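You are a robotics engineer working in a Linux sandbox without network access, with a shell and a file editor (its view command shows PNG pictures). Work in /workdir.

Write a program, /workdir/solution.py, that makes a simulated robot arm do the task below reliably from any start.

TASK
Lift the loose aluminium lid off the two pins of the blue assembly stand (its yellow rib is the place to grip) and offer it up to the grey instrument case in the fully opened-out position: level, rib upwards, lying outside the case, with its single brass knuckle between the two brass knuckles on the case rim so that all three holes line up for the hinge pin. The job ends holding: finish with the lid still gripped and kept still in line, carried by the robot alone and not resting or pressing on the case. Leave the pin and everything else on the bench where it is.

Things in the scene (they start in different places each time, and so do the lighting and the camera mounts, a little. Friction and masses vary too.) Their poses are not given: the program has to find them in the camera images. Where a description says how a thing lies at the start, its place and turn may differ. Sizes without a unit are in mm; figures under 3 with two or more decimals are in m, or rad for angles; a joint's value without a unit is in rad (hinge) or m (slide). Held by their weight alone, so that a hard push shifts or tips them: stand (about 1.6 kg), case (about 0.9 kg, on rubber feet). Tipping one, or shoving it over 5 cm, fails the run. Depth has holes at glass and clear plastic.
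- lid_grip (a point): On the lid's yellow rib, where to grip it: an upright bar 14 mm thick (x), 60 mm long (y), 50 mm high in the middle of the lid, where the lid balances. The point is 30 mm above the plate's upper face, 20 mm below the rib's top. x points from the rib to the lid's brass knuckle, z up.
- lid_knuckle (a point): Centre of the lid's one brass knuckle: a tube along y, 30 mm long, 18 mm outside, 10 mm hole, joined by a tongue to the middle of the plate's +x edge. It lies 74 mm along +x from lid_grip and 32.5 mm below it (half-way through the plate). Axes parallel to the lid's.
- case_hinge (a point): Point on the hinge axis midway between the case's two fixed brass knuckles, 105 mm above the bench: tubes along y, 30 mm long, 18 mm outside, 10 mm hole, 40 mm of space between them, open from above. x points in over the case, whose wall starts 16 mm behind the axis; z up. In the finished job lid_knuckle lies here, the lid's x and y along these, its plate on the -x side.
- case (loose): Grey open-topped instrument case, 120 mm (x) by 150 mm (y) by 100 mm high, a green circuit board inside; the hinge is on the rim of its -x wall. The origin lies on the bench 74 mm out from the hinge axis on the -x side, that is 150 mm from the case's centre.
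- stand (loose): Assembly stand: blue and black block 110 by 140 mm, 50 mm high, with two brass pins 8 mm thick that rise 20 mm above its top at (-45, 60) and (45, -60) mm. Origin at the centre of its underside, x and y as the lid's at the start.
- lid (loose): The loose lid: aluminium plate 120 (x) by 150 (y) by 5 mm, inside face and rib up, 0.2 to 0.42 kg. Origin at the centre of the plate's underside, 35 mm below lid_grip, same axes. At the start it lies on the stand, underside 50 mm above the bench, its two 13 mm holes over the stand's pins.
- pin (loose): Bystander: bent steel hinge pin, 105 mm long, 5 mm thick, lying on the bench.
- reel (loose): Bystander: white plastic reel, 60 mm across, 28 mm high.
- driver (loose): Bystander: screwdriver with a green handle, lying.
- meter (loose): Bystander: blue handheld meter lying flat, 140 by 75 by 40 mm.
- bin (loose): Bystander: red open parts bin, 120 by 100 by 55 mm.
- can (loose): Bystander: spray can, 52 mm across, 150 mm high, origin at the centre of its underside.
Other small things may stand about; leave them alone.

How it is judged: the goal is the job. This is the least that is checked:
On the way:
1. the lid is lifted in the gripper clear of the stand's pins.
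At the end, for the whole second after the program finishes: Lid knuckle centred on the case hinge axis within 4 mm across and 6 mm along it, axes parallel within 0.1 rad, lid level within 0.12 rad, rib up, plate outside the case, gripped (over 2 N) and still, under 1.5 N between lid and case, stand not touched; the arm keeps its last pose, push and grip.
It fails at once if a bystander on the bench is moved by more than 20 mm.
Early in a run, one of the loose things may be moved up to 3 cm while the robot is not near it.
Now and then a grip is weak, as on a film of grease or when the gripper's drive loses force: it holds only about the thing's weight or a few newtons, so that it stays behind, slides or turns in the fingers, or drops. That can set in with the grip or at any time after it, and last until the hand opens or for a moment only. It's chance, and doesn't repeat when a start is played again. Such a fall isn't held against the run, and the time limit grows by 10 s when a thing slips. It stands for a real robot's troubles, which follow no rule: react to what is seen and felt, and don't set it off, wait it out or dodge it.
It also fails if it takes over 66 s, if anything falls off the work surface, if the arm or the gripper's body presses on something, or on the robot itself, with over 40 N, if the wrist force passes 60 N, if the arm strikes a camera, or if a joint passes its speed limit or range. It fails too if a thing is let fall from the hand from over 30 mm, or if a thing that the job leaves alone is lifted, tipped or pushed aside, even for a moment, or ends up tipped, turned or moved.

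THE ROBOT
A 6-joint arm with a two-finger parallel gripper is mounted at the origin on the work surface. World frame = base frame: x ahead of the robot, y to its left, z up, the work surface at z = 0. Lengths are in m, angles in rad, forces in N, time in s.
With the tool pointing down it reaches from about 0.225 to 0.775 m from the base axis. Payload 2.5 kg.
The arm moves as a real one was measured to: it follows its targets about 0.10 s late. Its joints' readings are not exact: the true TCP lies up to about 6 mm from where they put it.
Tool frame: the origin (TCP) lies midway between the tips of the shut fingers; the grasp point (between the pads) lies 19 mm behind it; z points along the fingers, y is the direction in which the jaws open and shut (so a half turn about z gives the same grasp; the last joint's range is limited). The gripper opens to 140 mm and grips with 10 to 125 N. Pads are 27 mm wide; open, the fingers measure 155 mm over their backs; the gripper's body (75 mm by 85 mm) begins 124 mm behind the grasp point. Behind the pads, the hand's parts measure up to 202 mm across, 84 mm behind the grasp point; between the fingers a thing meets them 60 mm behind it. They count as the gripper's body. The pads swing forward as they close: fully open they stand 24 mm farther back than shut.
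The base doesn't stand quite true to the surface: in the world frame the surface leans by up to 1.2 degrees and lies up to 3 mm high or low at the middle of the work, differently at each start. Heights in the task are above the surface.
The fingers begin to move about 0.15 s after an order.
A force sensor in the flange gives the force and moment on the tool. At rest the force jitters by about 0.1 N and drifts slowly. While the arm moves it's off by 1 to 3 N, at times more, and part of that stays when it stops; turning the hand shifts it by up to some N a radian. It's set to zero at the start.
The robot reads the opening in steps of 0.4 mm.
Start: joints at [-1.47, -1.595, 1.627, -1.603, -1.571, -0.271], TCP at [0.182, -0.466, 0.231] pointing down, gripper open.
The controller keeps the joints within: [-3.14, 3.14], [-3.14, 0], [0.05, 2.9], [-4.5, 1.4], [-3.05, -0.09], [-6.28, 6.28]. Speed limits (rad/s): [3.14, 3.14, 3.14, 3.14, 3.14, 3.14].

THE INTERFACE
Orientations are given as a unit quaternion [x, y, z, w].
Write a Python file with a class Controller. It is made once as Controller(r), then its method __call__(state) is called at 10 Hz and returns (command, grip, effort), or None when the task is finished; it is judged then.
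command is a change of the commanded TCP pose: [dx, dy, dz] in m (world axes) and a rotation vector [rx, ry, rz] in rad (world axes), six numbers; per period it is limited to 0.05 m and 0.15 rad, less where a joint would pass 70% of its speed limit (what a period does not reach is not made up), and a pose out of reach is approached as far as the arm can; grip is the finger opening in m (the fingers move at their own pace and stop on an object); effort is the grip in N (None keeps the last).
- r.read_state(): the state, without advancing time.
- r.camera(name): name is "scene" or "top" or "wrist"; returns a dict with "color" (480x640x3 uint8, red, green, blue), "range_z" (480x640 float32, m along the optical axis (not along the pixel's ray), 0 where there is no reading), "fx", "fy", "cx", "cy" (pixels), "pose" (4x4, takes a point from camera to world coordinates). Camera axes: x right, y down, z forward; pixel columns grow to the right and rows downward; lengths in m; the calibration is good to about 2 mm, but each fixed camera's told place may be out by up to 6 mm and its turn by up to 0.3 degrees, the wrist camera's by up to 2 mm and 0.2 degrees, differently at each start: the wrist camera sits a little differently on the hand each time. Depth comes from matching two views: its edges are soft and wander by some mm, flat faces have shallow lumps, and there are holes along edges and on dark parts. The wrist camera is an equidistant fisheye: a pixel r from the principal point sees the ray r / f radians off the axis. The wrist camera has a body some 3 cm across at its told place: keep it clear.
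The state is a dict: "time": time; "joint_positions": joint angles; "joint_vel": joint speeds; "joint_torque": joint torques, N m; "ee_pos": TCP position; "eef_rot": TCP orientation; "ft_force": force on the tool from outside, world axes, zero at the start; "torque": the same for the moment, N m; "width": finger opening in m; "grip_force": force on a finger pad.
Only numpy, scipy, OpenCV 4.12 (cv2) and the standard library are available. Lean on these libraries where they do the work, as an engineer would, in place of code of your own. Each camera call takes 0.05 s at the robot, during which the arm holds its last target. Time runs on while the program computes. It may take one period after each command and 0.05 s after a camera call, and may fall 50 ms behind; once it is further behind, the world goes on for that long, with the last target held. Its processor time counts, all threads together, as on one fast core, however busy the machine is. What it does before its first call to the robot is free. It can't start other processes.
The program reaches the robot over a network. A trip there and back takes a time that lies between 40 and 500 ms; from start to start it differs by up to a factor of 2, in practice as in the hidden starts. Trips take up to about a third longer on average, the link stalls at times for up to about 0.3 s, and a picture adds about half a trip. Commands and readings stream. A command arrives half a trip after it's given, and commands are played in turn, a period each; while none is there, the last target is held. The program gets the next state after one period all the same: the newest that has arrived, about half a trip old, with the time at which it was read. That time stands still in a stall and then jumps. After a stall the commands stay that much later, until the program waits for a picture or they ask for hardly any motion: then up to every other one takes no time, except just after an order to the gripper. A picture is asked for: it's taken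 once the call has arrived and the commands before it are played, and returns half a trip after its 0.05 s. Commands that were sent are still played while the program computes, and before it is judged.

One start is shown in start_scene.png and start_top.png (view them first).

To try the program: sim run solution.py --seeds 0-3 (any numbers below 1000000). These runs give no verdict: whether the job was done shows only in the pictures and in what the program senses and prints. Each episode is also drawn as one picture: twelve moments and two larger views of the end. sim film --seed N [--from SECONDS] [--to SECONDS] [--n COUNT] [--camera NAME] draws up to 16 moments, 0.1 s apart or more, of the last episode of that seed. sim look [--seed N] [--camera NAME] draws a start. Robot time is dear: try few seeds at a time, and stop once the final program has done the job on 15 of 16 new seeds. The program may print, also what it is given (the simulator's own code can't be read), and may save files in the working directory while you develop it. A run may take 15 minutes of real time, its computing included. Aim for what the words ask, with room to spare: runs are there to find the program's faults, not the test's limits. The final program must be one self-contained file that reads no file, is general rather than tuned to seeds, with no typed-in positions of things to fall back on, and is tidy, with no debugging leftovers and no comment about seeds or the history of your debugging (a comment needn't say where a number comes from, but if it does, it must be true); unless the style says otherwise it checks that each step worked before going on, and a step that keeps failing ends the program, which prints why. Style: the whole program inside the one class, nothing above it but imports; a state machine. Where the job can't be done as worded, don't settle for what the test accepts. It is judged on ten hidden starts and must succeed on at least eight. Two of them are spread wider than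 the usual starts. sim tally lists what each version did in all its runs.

View /workdir/start_scene.png

View /workdir/start_top.png

```bash
cd /workdir; ls -la; sim --help; sim run --help; sim look --help; sim film --help; nproc; python3 -c "import matplotlib; print('mpl')"
```

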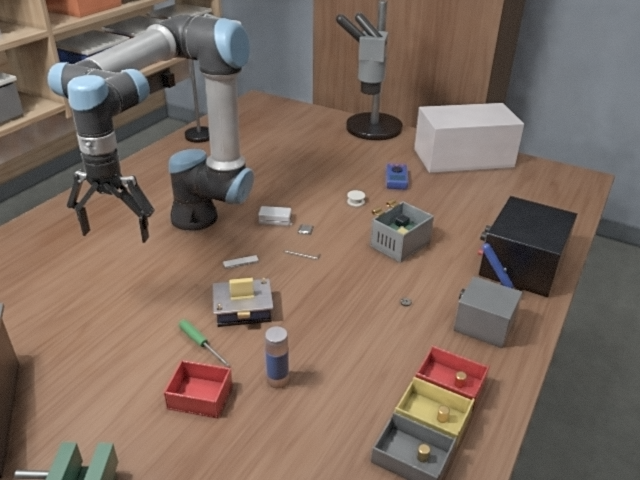

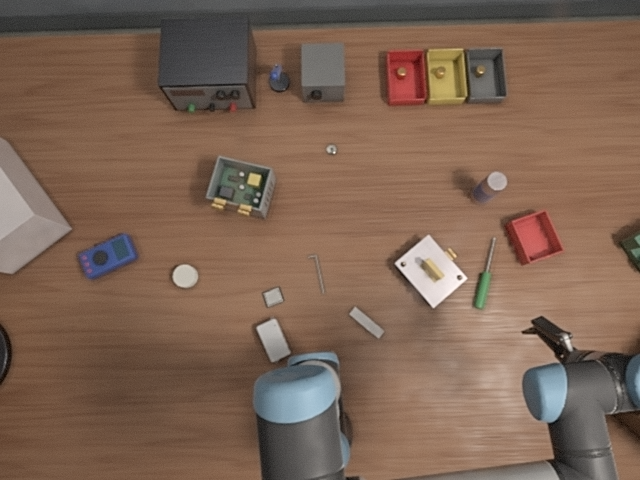

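```text
total 816
drwxr-xr-x  3 agent agent   4096 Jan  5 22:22 .
drwxr-xr-x 23 root  root    4096 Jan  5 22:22 ..
drwxr-xr-x  2 agent agent   4096 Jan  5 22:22 pics
-rw-r--r--  1 agent agent 403548 Jan  1  1970 start_scene.png
-rw-r--r--  1 agent agent 415457 Jan  1  1970 start_top.png
usage: sim [-h] {run,look,film,tally} ...

positional arguments:
  {run,look,film,tally}

options:
  -h, --help            show this help message and exit
usage: sim run [-h] [--seeds SEEDS] [--film] program

positional arguments:
  program

options:
  -h, --help     show this help message and exit
  --seeds SEEDS
  --film
usage: sim look [-h] [--seed SEED] [--camera CAMERA]

options:
  -h, --help       show this help message and exit
  --seed SEED
  --camera CAMERA
usage: sim film [-h] [--seed SEED] [--from START] [--to STOP] [--n N]
                [--camera CAMERA]

options:
  -h, --help       show this help message and exit
  --seed SEED
  --from START
  --to STOP
  --n N
  --camera CAMERA
4
Traceback (most recent call last):
  File "<string>", line 1, in <module>
    import matplotlib; print('mpl')
    ^^^^^^^^^^^^^^^^^
ModuleNotFoundError: No module named 'matplotlib'
```

```bash
cd /workdir; for s in 0 1 2 3 4 5 6 7; do sim look --seed $s --camera top; done; sim look --seed 0 --camera wrist; ls pics; python3 -c "import cv2,scipy,numpy;print(cv2.__version__,scipy.__version__,numpy.__version__)"
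```

```text
picture: /workdir/pics/look_1.png
picture: /workdir/pics/look_2.png
picture: /workdir/pics/look_3.png
picture: /workdir/pics/look_4.png
picture: /workdir/pics/look_5.png
picture: /workdir/pics/look_6.png
picture: /workdir/pics/look_7.png
picture: /workdir/pics/look_8.png
picture: /workdir/pics/look_9.png
look_1.png
look_2.png
look_3.png
look_4.png
look_5.png
look_6.png
look_7.png
look_8.png
look_9.png
4.12.0 1.16.1 2.3.5
```

```bash
cd /workdir; python3 -c "
import cv2,numpy as np
im=[cv2.imread(f'pics/look_{i}.png') for i in range(1,10)]
print([i.shape for i in im])
cv2.imwrite('m.png',np.vstack([np.hstack(im[i:i+3]) for i in (0,3,6)]))"
```

View /workdir/m.png

```text
[(480, 640, 3), (480, 640, 3), (480, 640, 3), (480, 640, 3), (480, 640, 3), (480, 640, 3), (480, 640, 3), (480, 640, 3), (480, 640, 3)]
```

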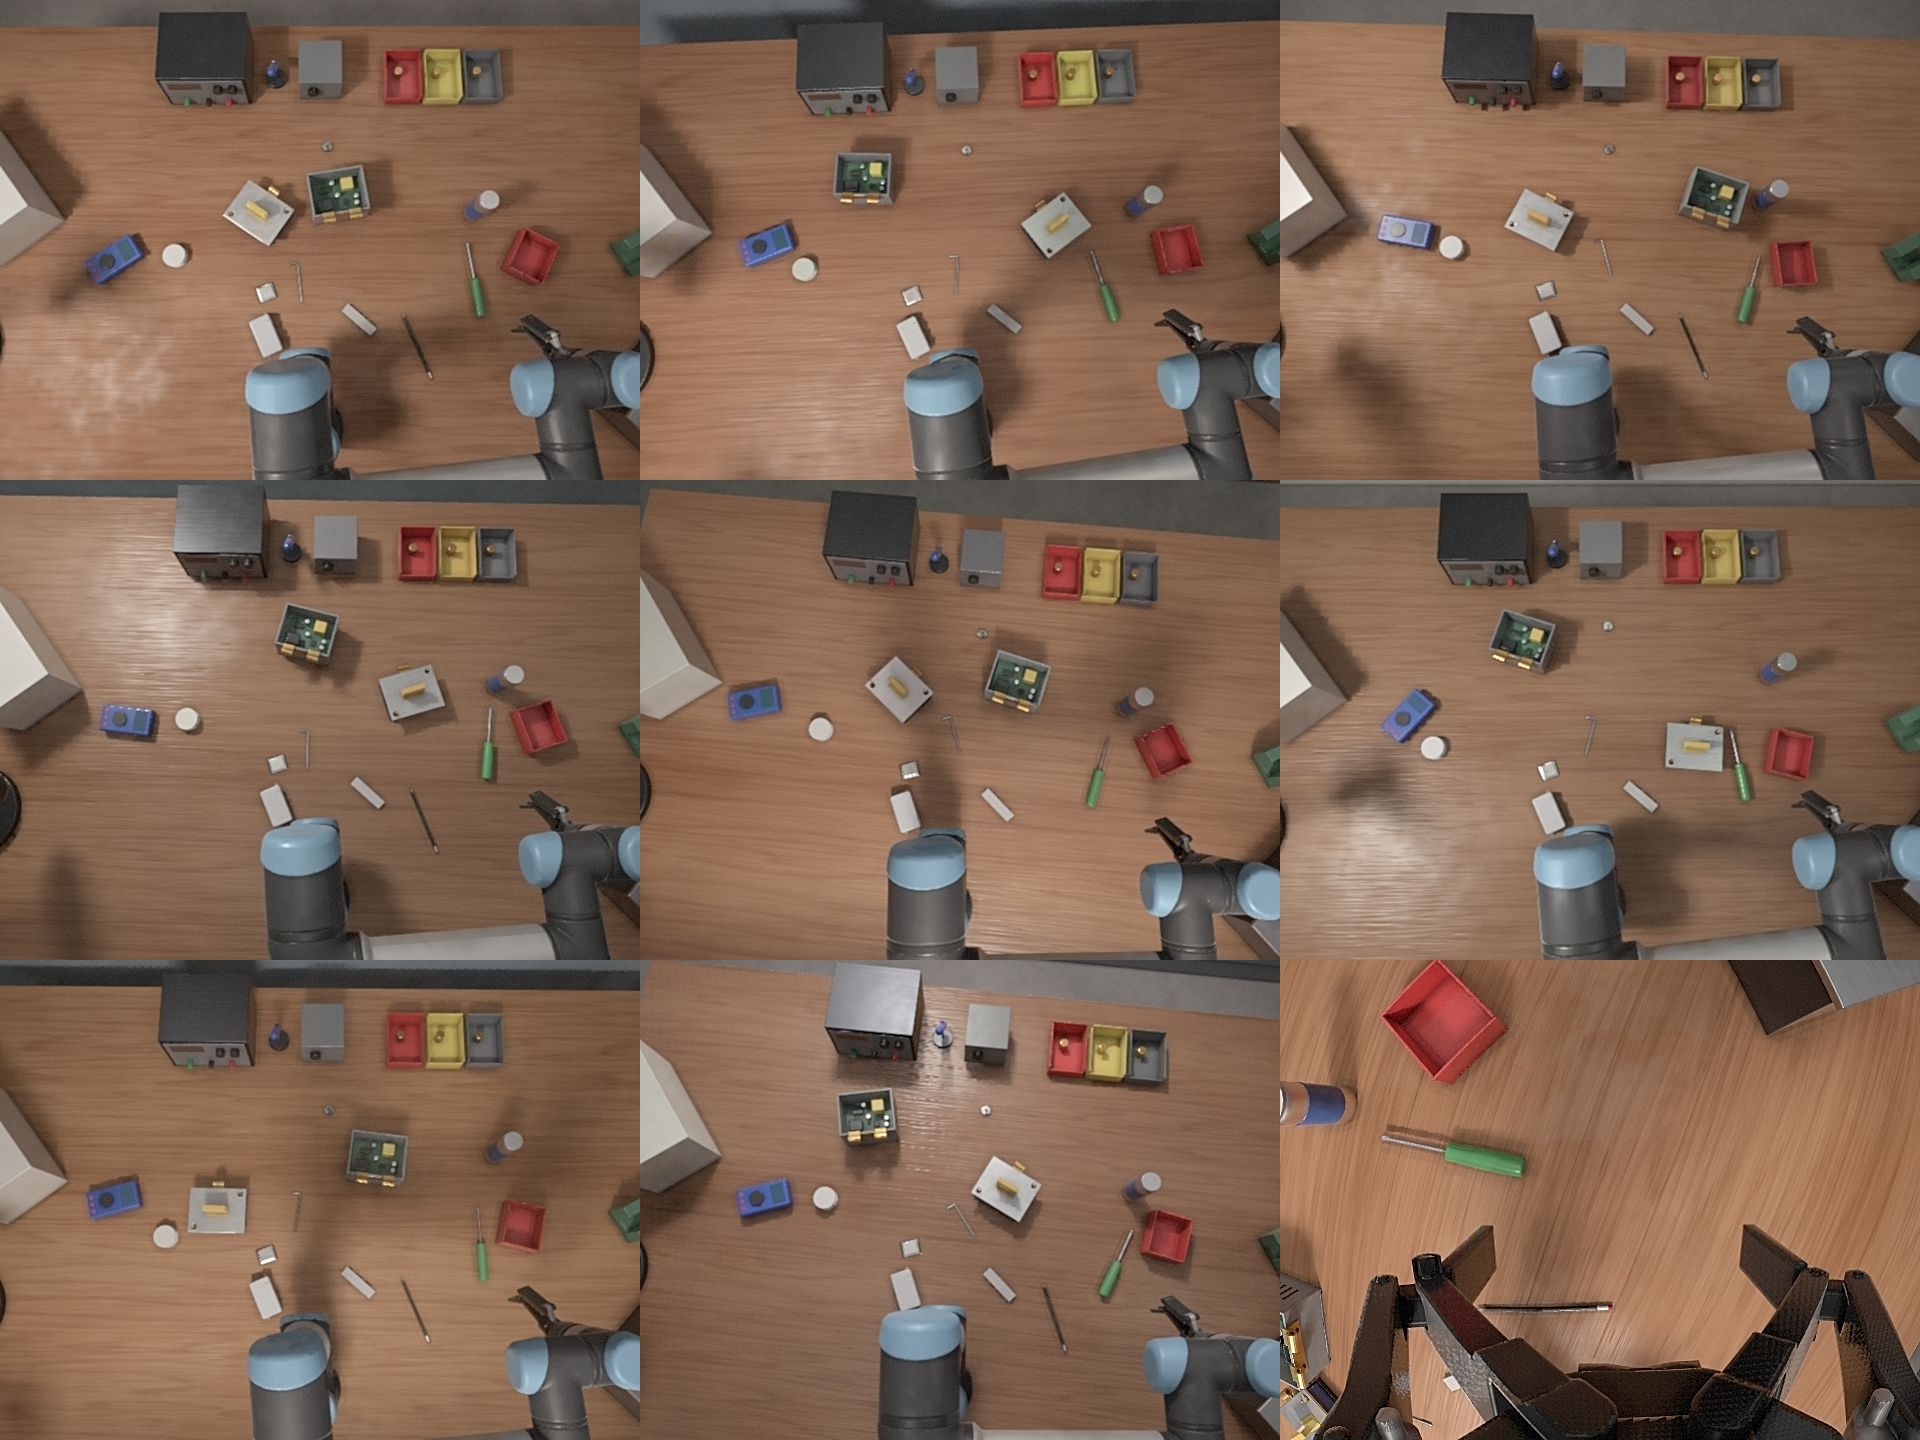

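```bash
cd /workdir; mkdir -p d; cat > p0.py <<'E'
import numpy as np, pickle, time
class Controller:
    def __init__(s,r): s.r=r; s.n=0
    def __call__(s,st):
        np.set_printoptions(precision=4,suppress=True)
        print(st)
        d={'st':st}
        for c in ('top','scene','wrist'):
            d[c]=s.r.camera(c); print(c,s.r.read_state()['time'],{k:v for k,v in d[c].items() if k not in('color','range_z')})
        pickle.dump(d,open('/workdir/d/p0_%d.pkl'%int(d['top']['color'].sum()%100000),'wb'))
        return None
E
sim run p0.py --seeds 0-1; ls d
```

```text
seed 0: ran (2.07 s)
  peaks (forces smoothed over 0.04 s; joint_speed as a share of its limit): {'wrist_N': 0.04, 'joint_speed': 0.0}
  printed:
    {'time': 0.0, 'joint_positions': array([-1.4703, -1.5945,  1.6272, -1.6035, -1.5708, -0.2713]), 'joint_vel': array([ 0.0013, -0.0008, -0.002 , -0.0017, -0.002 , -0.    ]), 'joint_torque': array([ -0.1637, -21.9639, -23.7504,  -2.71  ,  -0.0143,   0.013 ]), 'ee_pos': array([ 0.1816, -0.4658,  0.2312]), 'eef_rot': array([ 0.8256, -0.5642, -0.    , -0.    ]), 'ft_force': array([0., 0., 0.]), 'torque': array([-0.0001, -0.0009,  0.0006]), 'grip_force': 0.0, 'width': 0.13986}
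    top 0.1833 {'fx': 476.70321086690126, 'fy': 476.70321086690126, 'cx': 318.20601807144044, 'cy': 230.3813612881583, 'pose': array([[-0.0073, -0.9809,  0.1946,  0.2635],
           [-0.9999,  0.009 ,  0.0081, -0.0236],
           [-0.0097, -0.1945, -0.9809,  1.3132],
           [ 0.    ,  0.    ,  0.    ,  1.    ]])}
    scene 0.4583 {'fx': 607.0594267923232, 'fy': 607.0594267923232, 'cx': 323.21245613110017, 'cy': 241.7672662614105, 'pose': array([[ 0.887 ,  0.2718, -0.3734,  1.1489],
           [ 0.4618, -0.5131,  0.7235, -1.2654],
           [ 0.0051, -0.8142, -0.5806,  1.1069],
           [ 0.    ,  0.    ,  0.    ,  1.    ]])}
    wrist 0.7 {'fx': 382.02016458864415, 'fy': 382.02016458864415, 'cx': 323.31404613902043, 'cy': 239.57587359714083, 'pose': array([[-0.9318, -0.3551, -0.0746,  0.2154],
           [-0.3629,  0.9124,  0.1893, -0.526 ],
           [ 0.0009,  0.2034, -0.9791,  0.4546],
           [ 0.    ,  0.    ,  0.    ,  1.    ]])}
seed 1: ran (1.96 s)
  peaks (forces smoothed over 0.04 s; joint_speed as a share of its limit): {'wrist_N': 0.02, 'joint_speed': 0.0}
  printed:
    {'time': 0.0, 'joint_positions': array([-1.4703, -1.5945,  1.6272, -1.6035, -1.5708, -0.2713]), 'joint_vel': array([-0.0003,  0.0006, -0.0025,  0.0002,  0.0027,  0.002 ]), 'joint_torque': array([  0.4079, -22.4609, -23.7065,  -2.6847,   0.0547,   0.0302]), 'ee_pos': array([ 0.1817, -0.4658,  0.2312]), 'eef_rot': array([ 0.8256, -0.5642,  0.    ,  0.    ]), 'ft_force': array([0., 0., 0.]), 'torque': array([0.0107, 0.0071, 0.004 ]), 'grip_force': 0.0, 'width': 0.13986}
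    top 0.1583 {'fx': 476.70321086690126, 'fy': 476.70321086690126, 'cx': 318.20601807144044, 'cy': 230.3813612881583, 'pose': array([[-0.0398, -0.9818,  0.1859,  0.2676],
           [-0.9992,  0.0405, -0.    ,  0.003 ],
           [-0.0075, -0.1858, -0.9826,  1.3356],
           [ 0.    ,  0.    ,  0.    ,  1.    ]])}
    scene 0.3917 {'fx': 607.0594267923232, 'fy': 607.0594267923232, 'cx': 323.21245613110017, 'cy': 241.7672662614105, 'pose': array([[ 0.888 ,  0.2534, -0.3837,  1.1691],
           [ 0.4597, -0.5038,  0.7314, -1.2733],
           [-0.0079, -0.8258, -0.5638,  1.0704],
           [ 0.    ,  0.    ,  0.    ,  1.    ]])}
    wrist 0.5917 {'fx': 382.02016458864415, 'fy': 382.02016458864415, 'cx': 323.31404613902043, 'cy': 239.57587359714083, 'pose': array([[-0.9318, -0.3551, -0.0746,  0.2154],
           [-0.3629,  0.9124,  0.1893, -0.526 ],
           [ 0.0009,  0.2034, -0.9791,  0.4546],
           [ 0.    ,  0.    ,  0.    ,  1.    ]])}
2 run
p0_68115.pkl
p0_87477.pkl
```

```bash
cd /workdir; cat > u.py <<'E'
import numpy as np,cv2,pickle
from scipy.spatial.transform import Rotation as R
np.set_printoptions(precision=4,suppress=True,linewidth=160)
def cloud(c,fish):
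    v,u=np.mgrid[:480,:640]; x=(u-c['cx'])/c['fx']; y=(v-c['cy'])/c['fy']
    if fish:
        r=np.hypot(x,y)+1e-9; k=np.tan(r)/r; x=x*k;y=y*k
    z=c['range_z']; P=np.dstack([x*z,y*z,z])
    return P@c['pose'][:3,:3].T+c['pose'][:3,3]
def hm(c,fish,lo=-.02,hi=.16):
    P=cloud(c,fish); h=np.clip((P[...,2]-lo)/(hi-lo),0,1)*255
    im=cv2.applyColorMap(h.astype('u1'),cv2.COLORMAP_TURBO); im[c['range_z']==0]=0; return im
E
python3 -c "
from u import *
d=pickle.load(open('d/p0_68115.pkl','rb'))
st=d['st'];T=np.eye(4);T[:3,:3]=R.from_quat(st['eef_rot']).as_matrix();T[:3,3]=st['ee_pos']
print(T,np.linalg.inv(T)@d['wrist']['pose'])
t=d['top'];a=np.hstack([t['color'][120:300,170:490,::-1],hm(t,0)[120:300,170:490]])
w=d['wrist'];b=np.hstack([w['color'][...,::-1],hm(w,1)])
cv2.imwrite('m.png',np.vstack([cv2.resize(a,None,fx=3,fy=3,interpolation=0),cv2.resize(b,None,fx=1.5,fy=1.5)]))"
```

View /workdir/m.png

```text
[[ 0.3633 -0.9317 -0.      0.1817]
 [-0.9317 -0.3633 -0.     -0.4658]
 [ 0.      0.     -1.      0.2312]
 [ 0.      0.      0.      1.    ]] [[-0.0004 -0.9791 -0.2034  0.0683]
 [ 1.     -0.0006  0.0008 -0.0096]
 [-0.0009 -0.2034  0.9791 -0.2234]
 [ 0.      0.      0.      1.    ]]
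```

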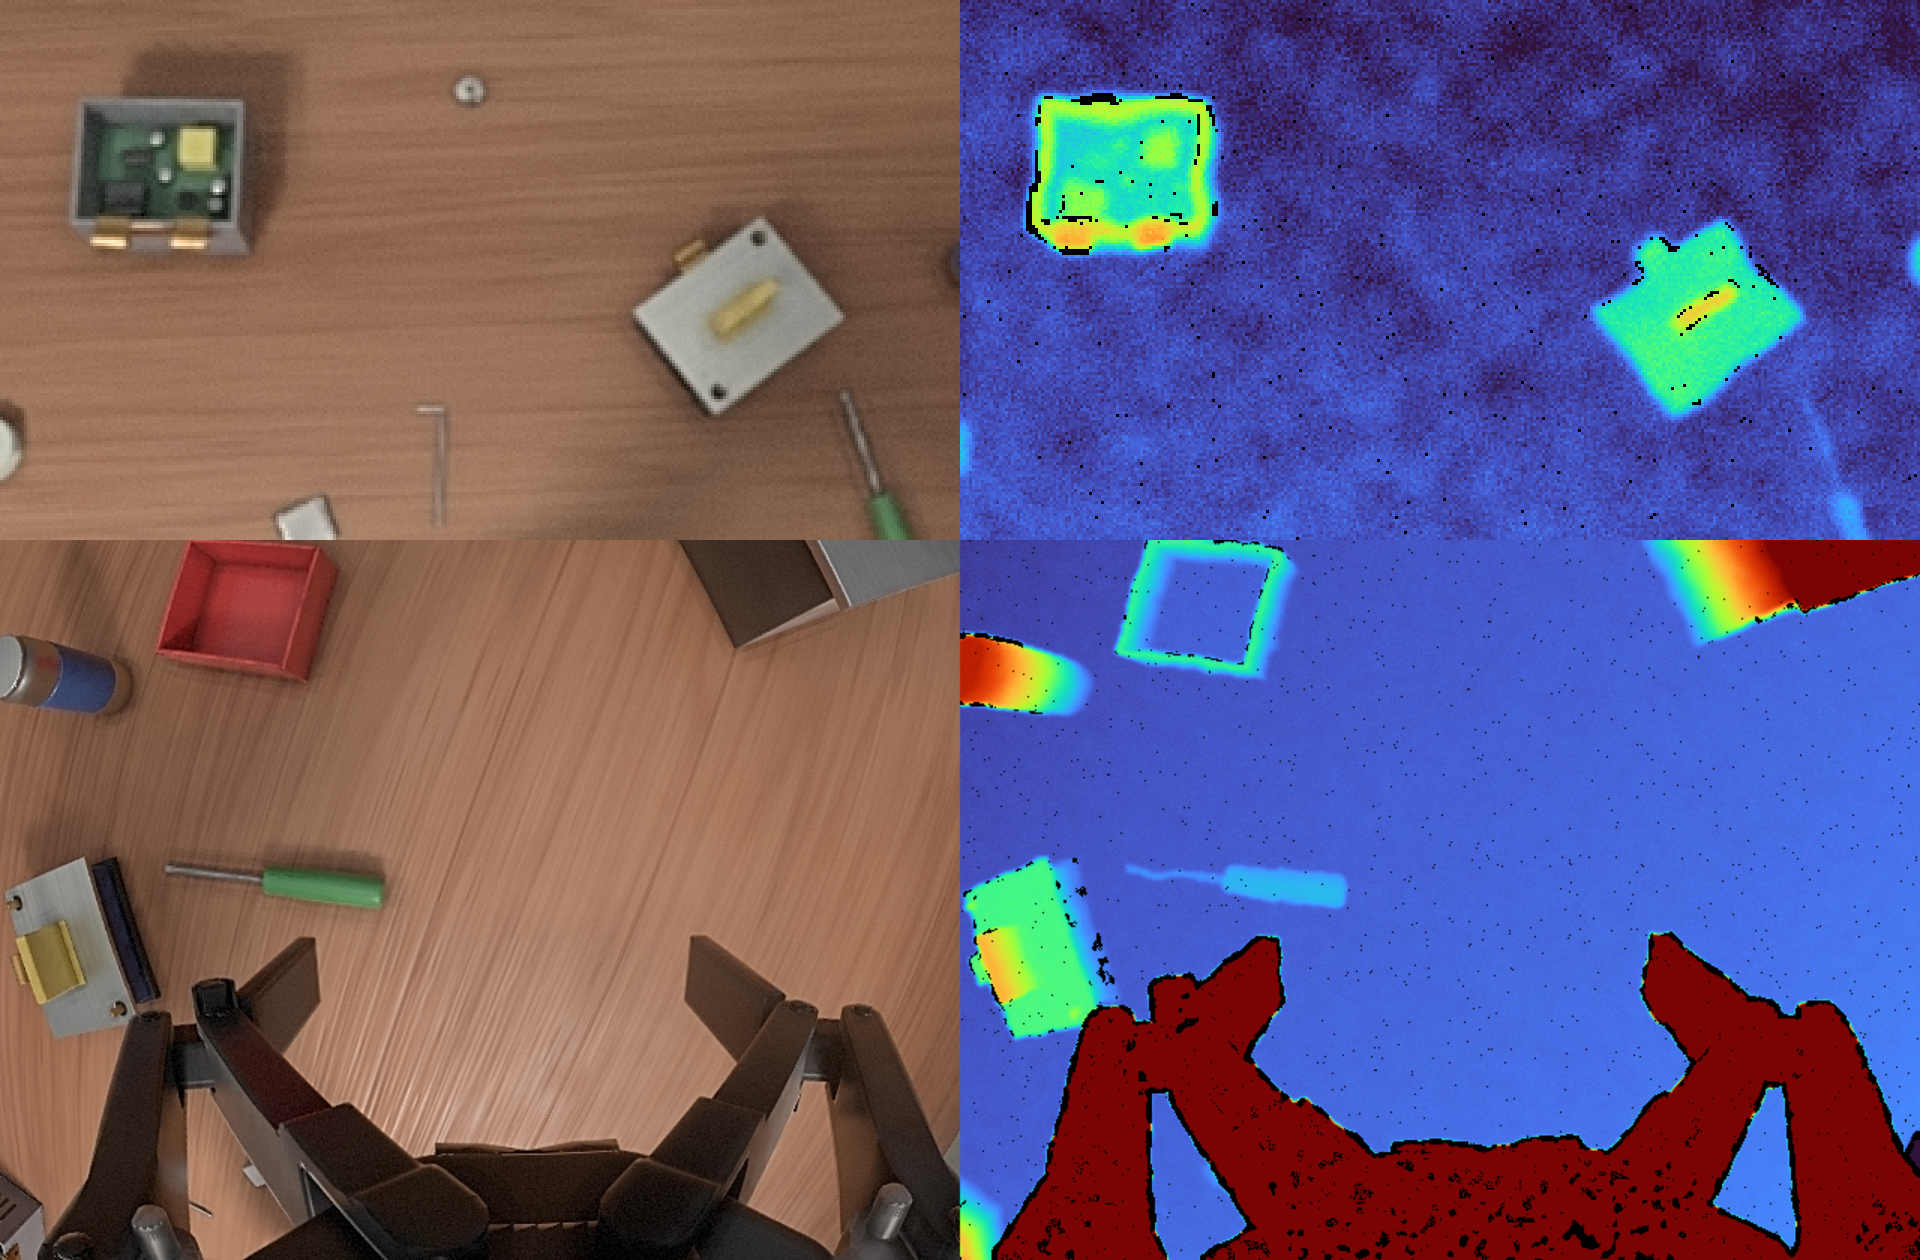

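```bash
cd /workdir; cat > t.py <<'E'
from u import *
import glob
ims=[]
for f in sorted(glob.glob('d/p0*')):
    d=pickle.load(open(f,'rb'));t=d['top'];P=cloud(t,0)
    hsv=cv2.cvtColor(t['color'],cv2.COLOR_RGB2HSV)
    y=cv2.inRange(hsv,(17,80,60),(36,255,255));g=cv2.inRange(hsv,(45,50,20),(90,255,255))
    for m in(y,g):
        n,l,s,c=cv2.connectedComponentsWithStats(m)
        for i in range(1,n):
            if s[i,4]>15:
                k=(l==i)&(t['range_z']>0);print(s[i,4],c[i],np.median(P[k],0),np.median(hsv[k],0))
        print()
    print(np.median(hsv.reshape(-1,3),0))
    ims.append(np.dstack([(hsv[...,1]<50)*255,g,y]).astype('u1'))
cv2.imwrite('m.png',np.hstack(ims))
E
python3 t.py
```

View /workdir/m.png

```text
2166 [436.5974  77.3412] [ 0.978  -0.376  -0.0042] [ 25. 124. 159.]
31 [467.9355  71.4194] [ 0.9871 -0.4663  0.0099] [ 17. 103. 122.]
17 [188.1176 115.3529] [0.8832 0.3802 0.0029] [ 19.5  94.  109.5]
171 [235.7427 168.8363] [0.693  0.2262 0.0586] [ 27.   95.  196.5]
69 [206.9855 194.6667] [0.6112 0.3004 0.0949] [ 17.  108.  124.5]
46 [233.0652 195.2826] [0.6081 0.2278 0.0941] [ 17.   98.5 133. ]
211 [417.1327 223.2464] [ 0.5144 -0.2651  0.0741] [ 22. 103. 155.]
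35 [625.6286 224.7143] [ 0.4874 -0.8313  0.0383] [18. 90. 71.]
176 [469.0114 303.4659] [ 0.297  -0.4026  0.0013] [23. 96. 88.]

34 [188.0882 111.    ] [0.8886 0.3708 0.0279] [ 55.   68.5 101. ]
444 [220.2477 175.7995] [0.6812 0.2739 0.0376] [66. 56. 77.]
21 [237.0952 190.0952] [0.6383 0.2319 0.0402] [49. 54. 54.]
559 [629.6583 239.4776] [ 0.4526 -0.8451  0.0444] [66. 64. 61.]
271 [469.2325 302.6531] [ 0.2988 -0.4013  0.0163] [ 57.  80. 118.]

[ 11. 107. 133.]
2192 [442.5192  76.0137] [ 0.9839 -0.3854  0.0107] [ 24. 125. 155.]
74 [475.0946  72.0135] [ 0.9912 -0.4784  0.0194] [ 19.  98. 118.]
21 [187.5714 105.4762] [0.8864 0.3575 0.0401] [ 20.   99.5 102.5]
178 [346.2753 183.4157] [ 0.6388 -0.0896  0.0718] [ 25.   96.  190.5]
60 [273.15   191.0833] [0.6228 0.1095 0.0561] [ 18.  104.5 170.5]
221 [256.9548 210.5475] [0.5605 0.1482 0.0933] [ 21.  102.  199.5]
108 [355.5556 211.8056] [ 0.5503 -0.1112  0.1052] [ 18.  105.5 158. ]
104 [328.9904 216.2788] [ 0.5391 -0.0421  0.1011] [ 18.  108.  154.5]
29 [616.5172 257.4828] [ 0.441  -0.833   0.0016] [19.  93.5 70. ]
181 [477.2597 297.6796] [ 0.3326 -0.4439  0.004 ] [23. 98. 80.]

36 [187.2222 100.8333] [0.8956 0.3575 0.0544] [ 53.  68. 109.]
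103 [344.7476 188.6602] [ 0.6277 -0.0848  0.0485] [55. 59. 84.]
116 [319.4397 188.7586] [ 0.6358 -0.016   0.0471] [67. 54. 58.]
48 [337.0417 204.0417] [ 0.5861 -0.0651  0.0477] [66.  54.  67.5]
649 [629.6564 253.228 ] [ 0.4508 -0.8475  0.0347] [64. 60. 75.]
275 [477.3236 296.8727] [ 0.334  -0.4385  0.0187] [ 57.  73. 117.]

[ 12. 109. 134.]
```

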